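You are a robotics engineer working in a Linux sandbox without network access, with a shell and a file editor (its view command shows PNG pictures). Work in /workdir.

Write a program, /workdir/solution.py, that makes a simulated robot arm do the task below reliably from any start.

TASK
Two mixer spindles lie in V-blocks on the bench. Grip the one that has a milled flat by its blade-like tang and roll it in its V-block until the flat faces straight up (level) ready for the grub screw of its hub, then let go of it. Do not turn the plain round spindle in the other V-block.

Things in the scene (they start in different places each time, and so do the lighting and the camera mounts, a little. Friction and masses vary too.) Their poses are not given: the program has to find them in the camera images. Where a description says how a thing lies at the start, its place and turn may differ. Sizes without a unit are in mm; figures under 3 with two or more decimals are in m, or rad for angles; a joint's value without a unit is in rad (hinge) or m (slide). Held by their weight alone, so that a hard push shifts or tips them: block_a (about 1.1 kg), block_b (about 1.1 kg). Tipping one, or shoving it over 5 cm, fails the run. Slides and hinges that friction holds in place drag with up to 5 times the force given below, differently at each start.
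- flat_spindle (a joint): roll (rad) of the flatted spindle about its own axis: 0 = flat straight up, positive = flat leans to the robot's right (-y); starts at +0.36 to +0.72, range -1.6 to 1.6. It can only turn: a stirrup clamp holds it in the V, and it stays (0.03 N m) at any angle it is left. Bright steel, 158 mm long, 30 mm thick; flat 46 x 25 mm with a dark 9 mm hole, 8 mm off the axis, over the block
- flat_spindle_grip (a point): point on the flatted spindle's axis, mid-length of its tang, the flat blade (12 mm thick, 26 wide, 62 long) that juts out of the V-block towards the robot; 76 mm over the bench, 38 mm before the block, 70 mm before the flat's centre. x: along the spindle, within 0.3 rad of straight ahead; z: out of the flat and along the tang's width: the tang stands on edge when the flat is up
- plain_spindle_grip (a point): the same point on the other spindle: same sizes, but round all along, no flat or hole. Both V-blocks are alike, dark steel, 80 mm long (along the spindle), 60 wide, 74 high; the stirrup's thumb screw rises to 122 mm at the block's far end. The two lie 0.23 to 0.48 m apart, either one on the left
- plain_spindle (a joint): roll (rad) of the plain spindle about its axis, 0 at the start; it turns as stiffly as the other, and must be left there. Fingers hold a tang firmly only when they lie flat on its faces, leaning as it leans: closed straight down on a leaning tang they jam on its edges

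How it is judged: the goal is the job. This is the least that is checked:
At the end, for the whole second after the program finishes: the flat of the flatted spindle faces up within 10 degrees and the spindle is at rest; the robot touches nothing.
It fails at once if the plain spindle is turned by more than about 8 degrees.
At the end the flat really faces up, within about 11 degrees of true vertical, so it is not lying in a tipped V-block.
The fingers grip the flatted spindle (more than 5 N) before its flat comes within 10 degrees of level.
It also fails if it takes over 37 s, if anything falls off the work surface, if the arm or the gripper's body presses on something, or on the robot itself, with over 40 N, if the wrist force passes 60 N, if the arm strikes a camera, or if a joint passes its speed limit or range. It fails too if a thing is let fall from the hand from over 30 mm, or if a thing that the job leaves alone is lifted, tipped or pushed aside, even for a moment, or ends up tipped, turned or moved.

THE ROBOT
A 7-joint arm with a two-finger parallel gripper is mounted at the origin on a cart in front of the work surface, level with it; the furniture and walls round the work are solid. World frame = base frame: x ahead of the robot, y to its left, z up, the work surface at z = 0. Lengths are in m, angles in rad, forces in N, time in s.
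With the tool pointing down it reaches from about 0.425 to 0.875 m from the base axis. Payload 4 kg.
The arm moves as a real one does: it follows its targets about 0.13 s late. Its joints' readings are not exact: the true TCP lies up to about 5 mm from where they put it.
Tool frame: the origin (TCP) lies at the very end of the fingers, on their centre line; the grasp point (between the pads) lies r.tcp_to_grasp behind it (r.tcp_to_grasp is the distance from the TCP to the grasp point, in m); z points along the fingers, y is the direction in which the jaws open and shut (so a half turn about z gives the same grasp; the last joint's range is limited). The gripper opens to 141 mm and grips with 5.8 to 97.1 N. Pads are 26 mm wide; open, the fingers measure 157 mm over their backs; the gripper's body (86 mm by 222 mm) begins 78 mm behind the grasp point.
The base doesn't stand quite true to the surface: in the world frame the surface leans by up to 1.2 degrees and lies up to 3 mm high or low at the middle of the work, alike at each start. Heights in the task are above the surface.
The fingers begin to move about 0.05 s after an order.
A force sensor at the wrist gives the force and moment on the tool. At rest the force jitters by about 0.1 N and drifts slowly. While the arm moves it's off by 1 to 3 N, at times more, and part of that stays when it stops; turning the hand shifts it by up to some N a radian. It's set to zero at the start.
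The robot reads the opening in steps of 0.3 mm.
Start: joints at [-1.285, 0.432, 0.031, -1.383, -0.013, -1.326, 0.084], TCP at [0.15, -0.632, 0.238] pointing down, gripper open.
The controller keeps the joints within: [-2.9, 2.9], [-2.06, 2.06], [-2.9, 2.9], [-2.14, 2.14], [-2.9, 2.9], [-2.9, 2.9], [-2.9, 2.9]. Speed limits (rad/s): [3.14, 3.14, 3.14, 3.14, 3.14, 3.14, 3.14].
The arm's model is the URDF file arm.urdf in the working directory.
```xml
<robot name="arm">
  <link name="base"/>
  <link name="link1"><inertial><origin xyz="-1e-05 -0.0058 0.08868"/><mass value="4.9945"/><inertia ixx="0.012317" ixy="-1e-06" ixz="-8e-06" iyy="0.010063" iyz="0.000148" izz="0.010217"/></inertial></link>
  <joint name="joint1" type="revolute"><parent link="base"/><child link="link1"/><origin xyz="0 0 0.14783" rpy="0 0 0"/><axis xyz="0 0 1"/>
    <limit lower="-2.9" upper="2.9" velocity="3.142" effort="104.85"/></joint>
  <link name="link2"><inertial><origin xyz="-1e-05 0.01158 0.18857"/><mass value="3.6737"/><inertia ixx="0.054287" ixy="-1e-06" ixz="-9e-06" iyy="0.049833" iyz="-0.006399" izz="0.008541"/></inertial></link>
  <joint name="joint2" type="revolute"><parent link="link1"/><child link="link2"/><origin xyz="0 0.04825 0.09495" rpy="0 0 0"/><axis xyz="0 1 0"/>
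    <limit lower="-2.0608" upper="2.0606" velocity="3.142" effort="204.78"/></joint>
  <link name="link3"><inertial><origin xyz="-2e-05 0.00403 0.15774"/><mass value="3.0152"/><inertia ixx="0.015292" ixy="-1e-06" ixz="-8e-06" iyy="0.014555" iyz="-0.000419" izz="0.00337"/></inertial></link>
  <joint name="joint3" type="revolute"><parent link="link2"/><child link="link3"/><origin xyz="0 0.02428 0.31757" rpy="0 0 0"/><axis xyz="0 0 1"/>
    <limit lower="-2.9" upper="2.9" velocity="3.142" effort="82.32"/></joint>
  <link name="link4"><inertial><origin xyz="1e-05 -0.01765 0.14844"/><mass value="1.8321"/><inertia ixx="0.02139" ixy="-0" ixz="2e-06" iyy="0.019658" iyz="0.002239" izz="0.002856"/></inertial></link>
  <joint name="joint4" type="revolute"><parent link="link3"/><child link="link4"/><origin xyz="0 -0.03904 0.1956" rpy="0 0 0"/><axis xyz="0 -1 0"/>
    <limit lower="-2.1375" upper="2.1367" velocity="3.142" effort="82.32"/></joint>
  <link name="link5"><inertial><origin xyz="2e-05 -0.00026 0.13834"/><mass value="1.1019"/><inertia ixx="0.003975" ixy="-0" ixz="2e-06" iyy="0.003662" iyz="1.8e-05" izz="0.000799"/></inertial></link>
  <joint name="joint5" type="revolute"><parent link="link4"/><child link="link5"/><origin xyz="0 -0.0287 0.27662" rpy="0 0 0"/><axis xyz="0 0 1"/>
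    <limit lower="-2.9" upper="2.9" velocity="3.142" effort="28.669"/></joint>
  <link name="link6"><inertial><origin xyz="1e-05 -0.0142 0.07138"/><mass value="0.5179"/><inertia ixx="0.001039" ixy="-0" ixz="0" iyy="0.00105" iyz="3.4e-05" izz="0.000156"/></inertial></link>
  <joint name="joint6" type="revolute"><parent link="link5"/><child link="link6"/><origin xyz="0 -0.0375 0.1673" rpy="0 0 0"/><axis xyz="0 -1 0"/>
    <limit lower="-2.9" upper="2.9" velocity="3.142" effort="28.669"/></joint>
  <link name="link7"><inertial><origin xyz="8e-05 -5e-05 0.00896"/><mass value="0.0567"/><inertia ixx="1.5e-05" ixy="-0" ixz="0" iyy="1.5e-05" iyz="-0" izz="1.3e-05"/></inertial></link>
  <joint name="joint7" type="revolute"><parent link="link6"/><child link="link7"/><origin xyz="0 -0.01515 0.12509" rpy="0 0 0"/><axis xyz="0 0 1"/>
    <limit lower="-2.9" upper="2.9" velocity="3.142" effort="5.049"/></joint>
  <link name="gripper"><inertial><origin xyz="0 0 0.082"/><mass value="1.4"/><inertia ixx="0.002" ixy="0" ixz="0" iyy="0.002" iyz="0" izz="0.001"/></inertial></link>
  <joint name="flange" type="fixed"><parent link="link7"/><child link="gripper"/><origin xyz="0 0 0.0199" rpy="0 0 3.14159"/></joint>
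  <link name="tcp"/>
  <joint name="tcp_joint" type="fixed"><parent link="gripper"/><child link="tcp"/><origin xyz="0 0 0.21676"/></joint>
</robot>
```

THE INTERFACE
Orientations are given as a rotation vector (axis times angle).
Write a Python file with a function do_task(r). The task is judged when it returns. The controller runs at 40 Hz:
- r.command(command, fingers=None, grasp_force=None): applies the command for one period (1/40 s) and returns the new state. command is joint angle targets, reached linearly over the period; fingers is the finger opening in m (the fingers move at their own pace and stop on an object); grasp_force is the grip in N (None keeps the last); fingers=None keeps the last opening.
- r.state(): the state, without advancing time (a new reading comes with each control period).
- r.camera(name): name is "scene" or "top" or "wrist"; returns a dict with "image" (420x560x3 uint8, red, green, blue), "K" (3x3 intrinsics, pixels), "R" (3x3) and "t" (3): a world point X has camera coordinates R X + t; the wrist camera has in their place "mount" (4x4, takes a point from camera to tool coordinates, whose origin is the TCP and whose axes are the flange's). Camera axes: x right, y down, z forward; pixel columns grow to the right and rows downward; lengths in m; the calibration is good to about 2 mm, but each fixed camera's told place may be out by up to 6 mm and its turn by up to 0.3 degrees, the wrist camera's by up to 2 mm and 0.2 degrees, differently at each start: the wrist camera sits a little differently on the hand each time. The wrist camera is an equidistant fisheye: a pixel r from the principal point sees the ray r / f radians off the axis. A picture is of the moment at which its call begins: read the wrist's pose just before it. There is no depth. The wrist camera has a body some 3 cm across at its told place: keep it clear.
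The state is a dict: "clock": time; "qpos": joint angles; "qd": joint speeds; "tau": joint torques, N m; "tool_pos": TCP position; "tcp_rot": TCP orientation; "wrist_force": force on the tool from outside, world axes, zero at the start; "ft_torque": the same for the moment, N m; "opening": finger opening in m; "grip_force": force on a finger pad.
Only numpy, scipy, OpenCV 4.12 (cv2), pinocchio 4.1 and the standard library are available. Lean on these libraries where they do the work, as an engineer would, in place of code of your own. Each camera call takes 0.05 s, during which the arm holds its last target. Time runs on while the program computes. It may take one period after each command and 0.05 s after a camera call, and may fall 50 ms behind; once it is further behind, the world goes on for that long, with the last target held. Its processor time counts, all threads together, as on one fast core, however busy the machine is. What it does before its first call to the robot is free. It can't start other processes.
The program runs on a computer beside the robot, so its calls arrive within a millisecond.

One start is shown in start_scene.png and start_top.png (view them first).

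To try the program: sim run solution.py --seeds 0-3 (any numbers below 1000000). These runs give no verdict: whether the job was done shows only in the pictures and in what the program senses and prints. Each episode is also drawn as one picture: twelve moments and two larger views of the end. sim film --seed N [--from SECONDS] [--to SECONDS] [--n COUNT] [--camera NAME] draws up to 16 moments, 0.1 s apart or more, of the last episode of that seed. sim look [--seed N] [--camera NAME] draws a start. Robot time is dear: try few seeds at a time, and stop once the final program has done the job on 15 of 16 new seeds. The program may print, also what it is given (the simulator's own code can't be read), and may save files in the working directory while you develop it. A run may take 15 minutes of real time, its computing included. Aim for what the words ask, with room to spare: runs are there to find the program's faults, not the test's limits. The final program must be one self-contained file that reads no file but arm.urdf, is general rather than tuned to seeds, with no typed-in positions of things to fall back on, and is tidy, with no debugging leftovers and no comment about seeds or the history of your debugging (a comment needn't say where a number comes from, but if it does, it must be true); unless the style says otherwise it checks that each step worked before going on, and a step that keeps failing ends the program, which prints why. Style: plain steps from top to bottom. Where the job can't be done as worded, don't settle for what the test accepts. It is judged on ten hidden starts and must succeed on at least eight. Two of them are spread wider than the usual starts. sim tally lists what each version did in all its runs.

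View /workdir/start_scene.png

View /workdir/start_top.png

```bash
cd /workdir; ls -la; sim --help; sim run --help; sim look --help; sim film --help; nproc
```

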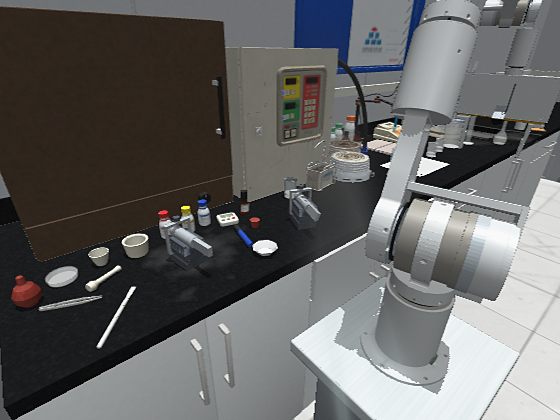

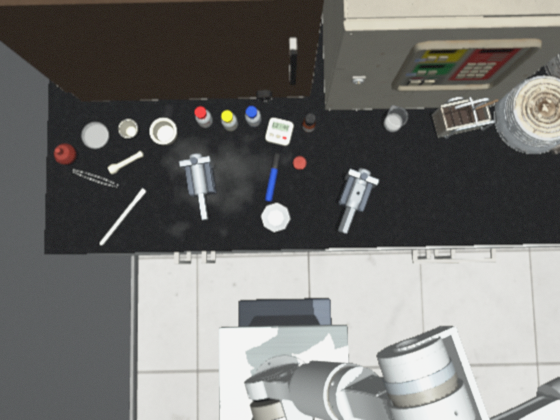

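```text
total 656
drwxr-xr-x  3 agent agent   4096 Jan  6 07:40 .
drwxr-xr-x 23 root  root    4096 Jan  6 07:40 ..
-rw-r--r--  1 agent agent   3473 Jan  1  1970 arm.urdf
drwxr-xr-x  2 agent agent   4096 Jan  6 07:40 pics
-rw-r--r--  1 agent agent 326842 Jan  1  1970 start_scene.png
-rw-r--r--  1 agent agent 326594 Jan  1  1970 start_top.png
usage: sim [-h] {run,look,film,tally} ...

positional arguments:
  {run,look,film,tally}

options:
  -h, --help            show this help message and exit
usage: sim run [-h] [--seeds SEEDS] [--film] program

positional arguments:
  program

options:
  -h, --help     show this help message and exit
  --seeds SEEDS
  --film
usage: sim look [-h] [--seed SEED] [--camera CAMERA]

options:
  -h, --help       show this help message and exit
  --seed SEED
  --camera CAMERA
usage: sim film [-h] [--seed SEED] [--from START] [--to STOP] [--n N]
                [--camera CAMERA]

options:
  -h, --help       show this help message and exit
  --seed SEED
  --from START
  --to STOP
  --n N
  --camera CAMERA
4
```

```bash
cd /workdir; for s in 0 1 2 3 4 5 6 7; do sim look --seed $s --camera top; done; sim look --seed 0 --camera wrist; ls pics; python3 -c "import matplotlib; print('mpl')"; python3 -V
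```

```text
picture: /workdir/pics/look_1.png
picture: /workdir/pics/look_2.png
picture: /workdir/pics/look_3.png
picture: /workdir/pics/look_4.png
picture: /workdir/pics/look_5.png
picture: /workdir/pics/look_6.png
picture: /workdir/pics/look_7.png
picture: /workdir/pics/look_8.png
picture: /workdir/pics/look_9.png
look_1.png
look_2.png
look_3.png
look_4.png
look_5.png
look_6.png
look_7.png
look_8.png
look_9.png
Python 3.13.15
Traceback (most recent call last):
  File "<string>", line 1, in <module>
    import matplotlib; print('mpl')
    ^^^^^^^^^^^^^^^^^
ModuleNotFoundError: No module named 'matplotlib'
```

```bash
cd /workdir; python3 -c "
import cv2,numpy as np
im=[cv2.imread(f'pics/look_{i}.png') for i in range(1,10)]
print([i.shape for i in im])
cv2.imwrite('m.png',np.vstack([np.hstack(im[i:i+3]) for i in (0,3,6)]))"
```

View /workdir/m.png

```text
[(420, 560, 3), (420, 560, 3), (420, 560, 3), (420, 560, 3), (420, 560, 3), (420, 560, 3), (420, 560, 3), (420, 560, 3), (420, 560, 3)]
```

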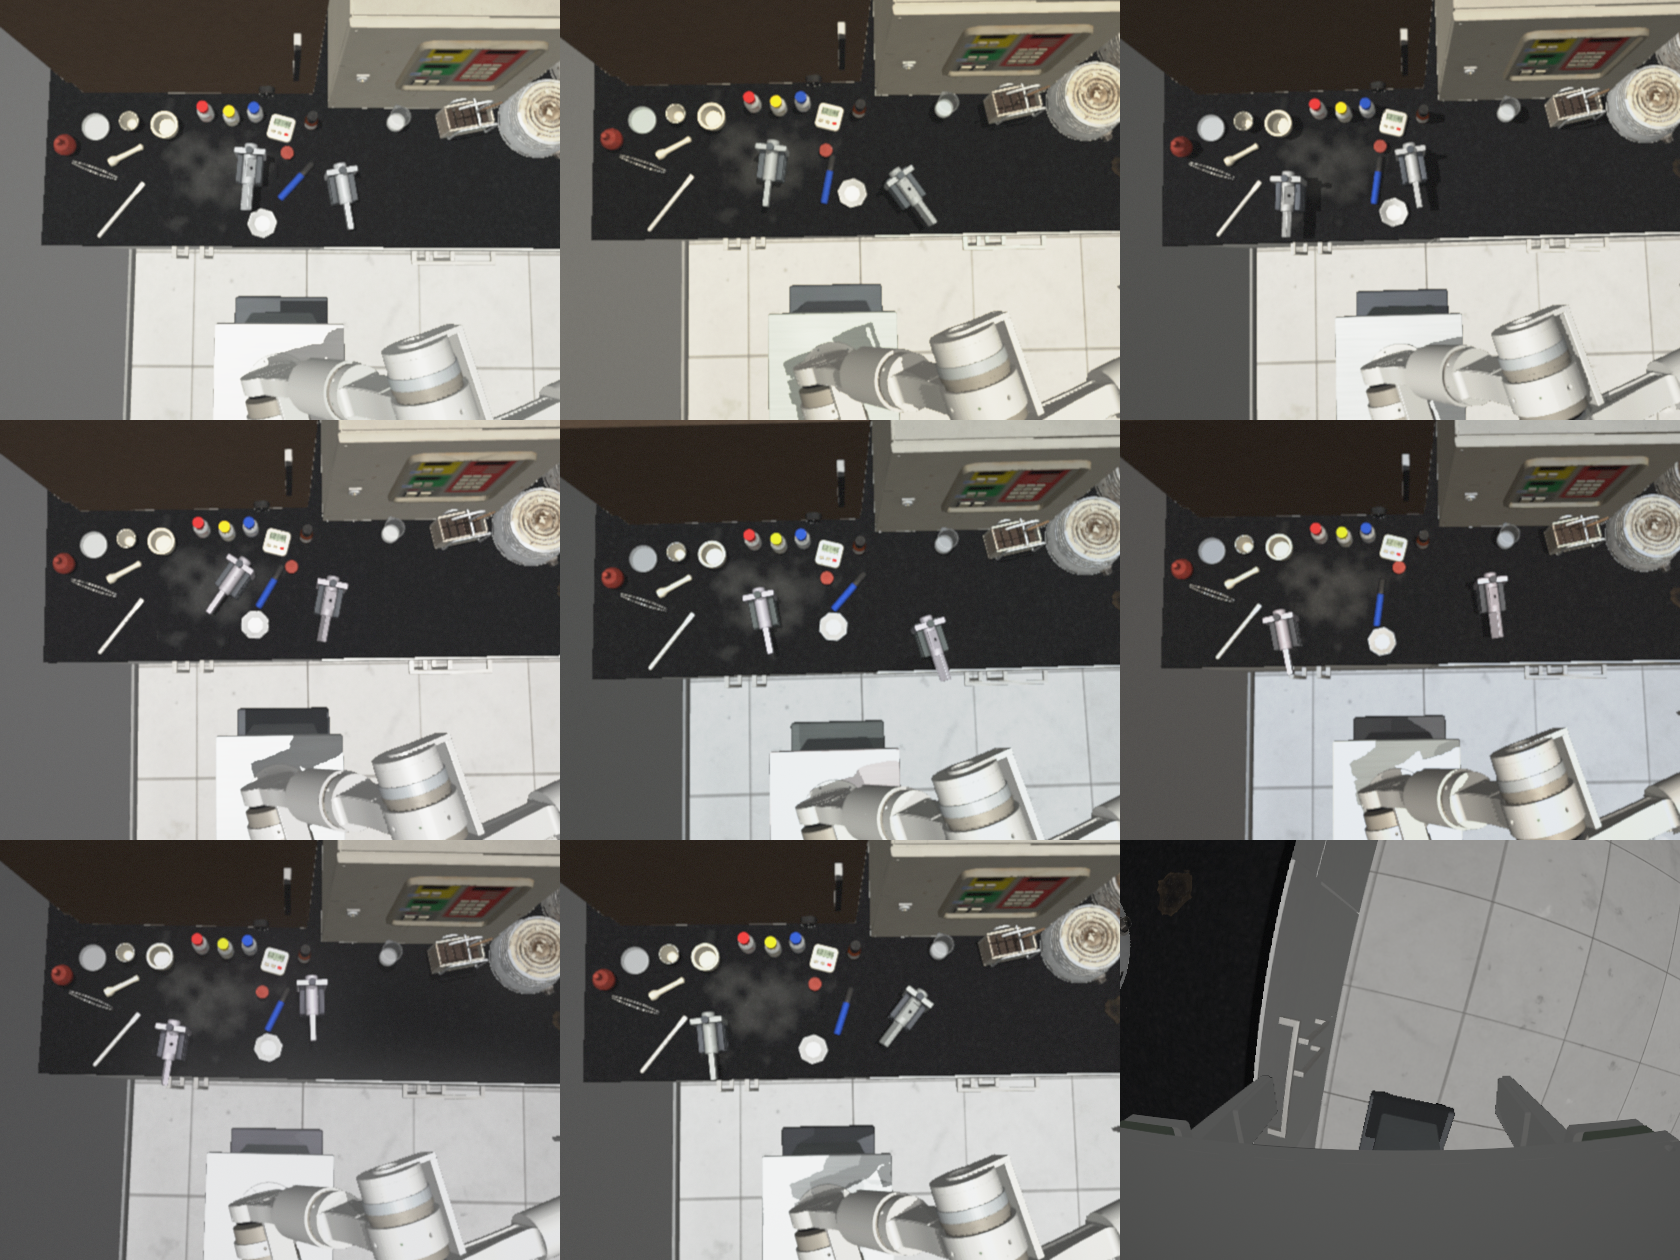

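```bash
cd /workdir; mkdir -p dev; cat > probe0.py <<'E'
import numpy as np, pickle
def do_task(r):
    d={n:r.camera(n) for n in ('top','scene','wrist')}
    d['s']=r.state()
    np.set_printoptions(precision=4,suppress=True)
    print(r.tcp_to_grasp, d['s'])
    for n in ('top','scene','wrist'):
        print(n,{k:v for k,v in d[n].items() if k!='image'})
    pickle.dump(d,open('dev/p0.pkl','wb'))
E
sim run probe0.py --seeds 0; ls dev pics
```

```text
seed 0: ran (1.45 s)
  peaks (forces smoothed over 0.04 s; joint_speed as a share of its limit): {'wrist_N': 0.92, 'joint_speed': 0.0}
  printed:
    0.0115 {'clock': 0.15, 'qpos': array([-1.2882,  0.4373,  0.0342, -1.3883, -0.01  , -1.3236,  0.0854]), 'qd': array([-0.0019,  0.0074, -0.0001, -0.0063,  0.0015, -0.0017, -0.0013]), 'tau': array([ -0.0335, -33.8391,  -1.8888,  14.753 ,  -1.1261,  -0.2613,
             0.004 ]), 'tool_pos': array([ 0.1507, -0.6309,  0.2329]), 'tcp_rot': array([-2.4561,  1.9459,  0.0054]), 'wrist_force': array([ 0.0227,  0.2793, -0.3731]), 'ft_torque': array([ 0.0197,  0.0105, -0.0018]), 'grip_force': 0.0, 'opening': 0.140685}
    top {'K': array([[565.978 ,   0.    , 285.647 ],
           [  0.    , 565.978 , 200.0628],
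           [  0.    ,   0.    ,   1.    ]]), 'R': array([[ 0.0027, -0.9999,  0.0125],
           [-0.9944, -0.004 , -0.1056],
           [ 0.1056, -0.0121, -0.9943]]), 't': array([-0.0147,  0.4579,  1.3787])}
    scene {'K': array([[317.2934,   0.    , 277.9387],
           [  0.    , 317.2934, 211.4636],
           [  0.    ,   0.    ,   1.    ]]), 'R': array([[-0.66  , -0.7511, -0.0156],
           [-0.3414,  0.3184, -0.8844],
           [ 0.6692, -0.5784, -0.4665]]), 't': array([0.243 , 0.2527, 0.601 ])}
    wrist {'K': array([[344.8763,   0.    , 284.5936],
           [  0.    , 344.8763, 209.0215],
           [  0.    ,   0.    ,   1.    ]]), 'mount': array([[ 0.0009, -0.9676, -0.2526,  0.0784],
           [ 1.    ,  0.001 , -0.0001,  0.0138],
           [ 0.0003, -0.2526,  0.9676, -0.1968],
           [ 0.    ,  0.    ,  0.    ,  1.    ]])}
1 run
dev:
p0.pkl

pics:
look_1.png
look_2.png
look_3.png
look_4.png
look_5.png
look_6.png
look_7.png
look_8.png
look_9.png
```

```bash
cd /workdir; cat > probe1.py <<'E'
import numpy as np, pickle, pinocchio as pin
from scipy.spatial.transform import Rotation as Rot
M=pin.buildModelFromUrdf('arm.urdf');D=M.createData();F=M.getFrameId('tcp')
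def fk(q):
    pin.framesForwardKinematics(M,D,q);return D.oMf[F].homogeneous.copy()
def ik(T,q):
    q=q.copy()
    for i in range(100):
        C=fk(q);e=np.r_[T[:3,3]-C[:3,3],pin.log3(T[:3,:3]@C[:3,:3].T)]
        J=pin.computeFrameJacobian(M,D,q,F,pin.LOCAL_WORLD_ALIGNED)
        P=J.T@np.linalg.inv(J@J.T+1e-4*np.eye(6))
        n=np.zeros(7);n[2]=-0.2*q[2]
        dq=P@e+(n-P@J@n)*(i<80)
        q+=dq*min(1,0.2/max(abs(dq).max(),1e-9))
    print(np.round(q,2),np.linalg.norm(e).round(5))
    return q
def pose(p,yaw,roll,back,pitch=0):
    R=Rot.from_euler('ZXY',[yaw,roll,pitch]).as_matrix()@np.diag([1,-1,-1.])
    T=np.eye(4);T[:3,:3]=R;T[:3,3]=p-R[:,2]*back;return T
def do_task(r):
    top=r.camera('top');out=[top]
    def bp(u,v,z):
        d=top['R'].T@np.linalg.solve(top['K'],[u,v,1]);c=-top['R'].T@top['t'];return c+d*(z-c[2])/d[2]
    cur=r.state()['qpos']
    def go(T,dur,f=None):
        nonlocal cur
        q=ik(T,cur);n=int(dur*40)
        for i in range(1,n+1):
            s=i/n;r.command(cur+(q-cur)*s**3*(10-15*s+6*s*s),fingers=f)
        cur=q
        for i in range(20):r.command(q)
        s=r.state();out.append((s,r.camera('wrist'),T));print(s['tool_pos']-T[:3,3],s['wrist_force'],s['opening'])
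    a=bp(348.5,214,.085);b=bp(341,168,.09);ya=np.arctan2(*(b-a)[1::-1]);a[2]=.076
    c=bp(247,196,.085);b=bp(250,149,.09);yc=np.arctan2(*(b-c)[1::-1]);c[2]=.076
    print(a,ya,c,yc)
    go(pose(a,ya,0,.12),2.5)
    go(pose(a,ya,0,.05),1,.06)
    go(pose(a,ya,0,.12),1)
    go(pose(c,yc,0,.12),1.5)
    go(pose(c,yc,0,.05),1)
    go(pose(c,yc,.5,.05,.15),1.5)
    go(pose(c,yc,.5,.05,.15),.5,.0)
    go(pose(c,yc,.5,.05,.15),.5,.03)
    pickle.dump(out,open('dev/p1.pkl','wb'))
E
sim run probe1.py --seeds 0; python3 -c "
import pickle,cv2,numpy as np
o=pickle.load(open('dev/p1.pkl','rb'))
im=[x[1]['image'][...,::-1] for x in o[1:]]+[o[0]['image'][...,::-1]]
cv2.imwrite('m.png',np.vstack([np.hstack(im[i:i+3]) for i in (0,3,6)]))"
```

View /workdir/m.png

```text
seed 0: ran (15.25 s)
  peaks (forces smoothed over 0.04 s; joint_speed as a share of its limit): {'wrist_N': 2.14, 'joint_speed': 0.3}
  printed:
    [ 0.41885629 -0.1613689   0.076     ] 0.15870605539222118 [0.4607733  0.07924293 0.076     ] -0.05621474342841407
    [-0.26  0.09  0.   -1.93 -0.   -1.11 -0.42] 0.0
    [-1.43579610e-03 -2.86975589e-03  1.81491190e-05] [-3.59068487 -2.51186945 -0.30360939] 0.140685
    [-0.26  0.17 -0.   -2.03  0.   -0.94 -0.42] 0.0
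    [1.16887411e-04 1.07152910e-04 5.99561024e-05] [-3.62567166 -1.91787234 -0.76030465] 0.060003
    [-0.26  0.09  0.   -1.93 -0.   -1.11 -0.42] 0.0
    [-4.79636698e-05  3.75649760e-05 -9.73021907e-05] [-3.63471731 -2.19264978 -0.96348215] 0.060003
    [ 0.27  0.13  0.   -1.89 -0.   -1.12  0.33] 0.0
    [ 2.84493865e-04 -2.36812791e-03  8.38215832e-05] [-3.50466843 -1.56293243 -0.58112038] 0.060003
    [ 0.27  0.2  -0.   -1.99  0.   -0.95  0.33] 0.0
    [5.50488644e-05 1.23747730e-04 6.27689599e-05] [-3.73519045 -1.77672972 -0.53226947] 0.060003
    [-0.15  0.37  0.   -1.85  0.51 -1.19 -0.39] 0.0
    [-1.13535821e-04 -3.74580678e-04 -5.26942118e-05] [-3.53906656 -1.60639112  0.40458595] 0.060003
    [-0.15  0.37  0.   -1.85  0.51 -1.19 -0.39] 0.0
    [-1.54659636e-05  1.07939041e-04 -1.76415913e-04] [-3.62878861 -1.65554402  0.30242326] 0.000339
    [-0.15  0.37  0.   -1.85  0.51 -1.19 -0.39] 0.0
    [-1.19571059e-05 -3.17231766e-05 -1.77048967e-04] [-3.62624015 -1.72060751  0.38564156] 0.029832
seed 0 drawn, picture: /workdir/pics/film_2_0.png
1 run
```

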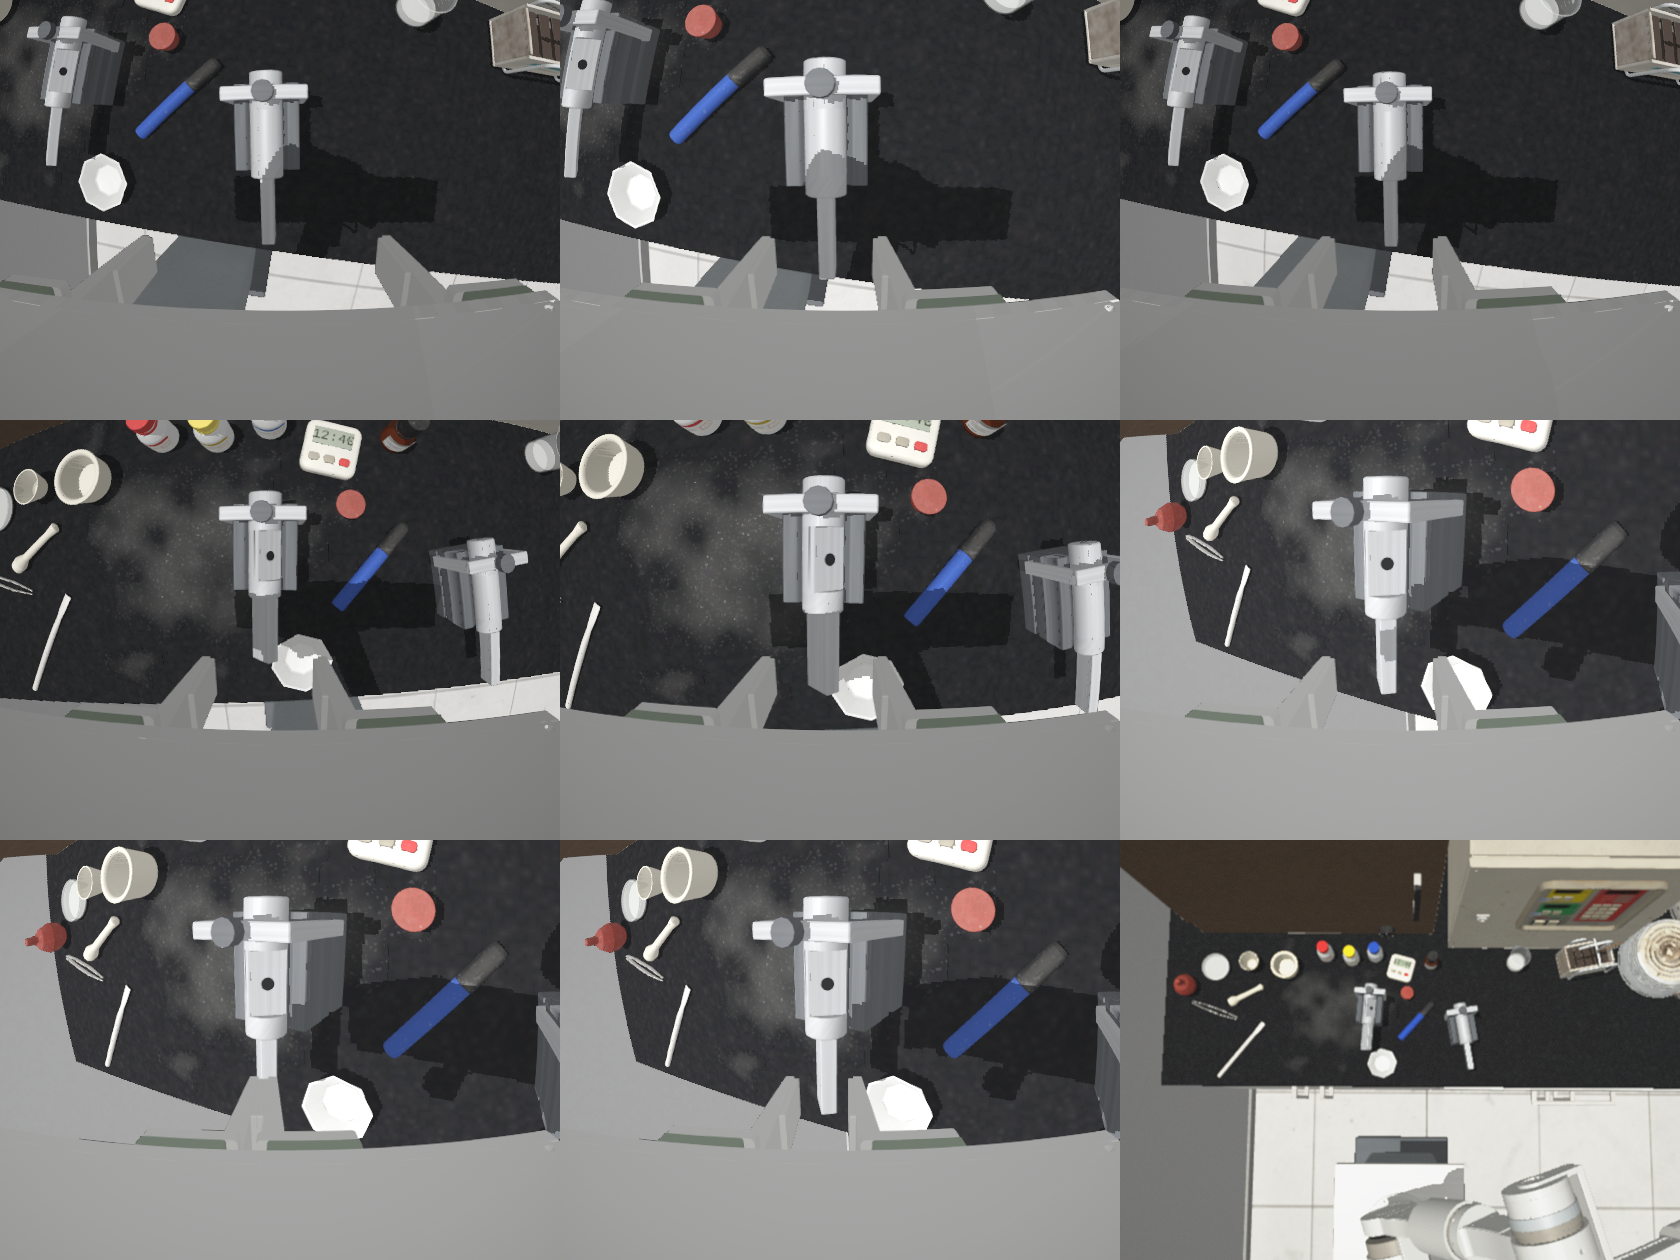

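```bash
cd /workdir; python3 -c "
import pickle,cv2,numpy as np
o=pickle.load(open('dev/p1.pkl','rb'))
im=[cv2.resize(o[i][1]['image'][40:320,180:360,::-1],None,fx=3.5,fy=3.5,interpolation=cv2.INTER_CUBIC) for i in (2,5,8)]
cv2.imwrite('m.png',np.hstack(im))
print(o[1][1]['mount'],o[1][1]['K'])"
```

View /workdir/m.png

```text
[[ 9.42215059e-04 -9.67567408e-01 -2.52611208e-01  7.84048653e-02]
 [ 9.99999495e-01  9.99645373e-04 -9.90047094e-05  1.38470605e-02]
 [ 3.48315355e-04 -2.52610987e-01  9.67567862e-01 -1.96844621e-01]
 [ 0.00000000e+00  0.00000000e+00  0.00000000e+00  1.00000000e+00]] [[344.87626692   0.         284.59356551]
 [  0.         344.87626692 209.02151753]
 [  0.           0.           1.        ]]
```

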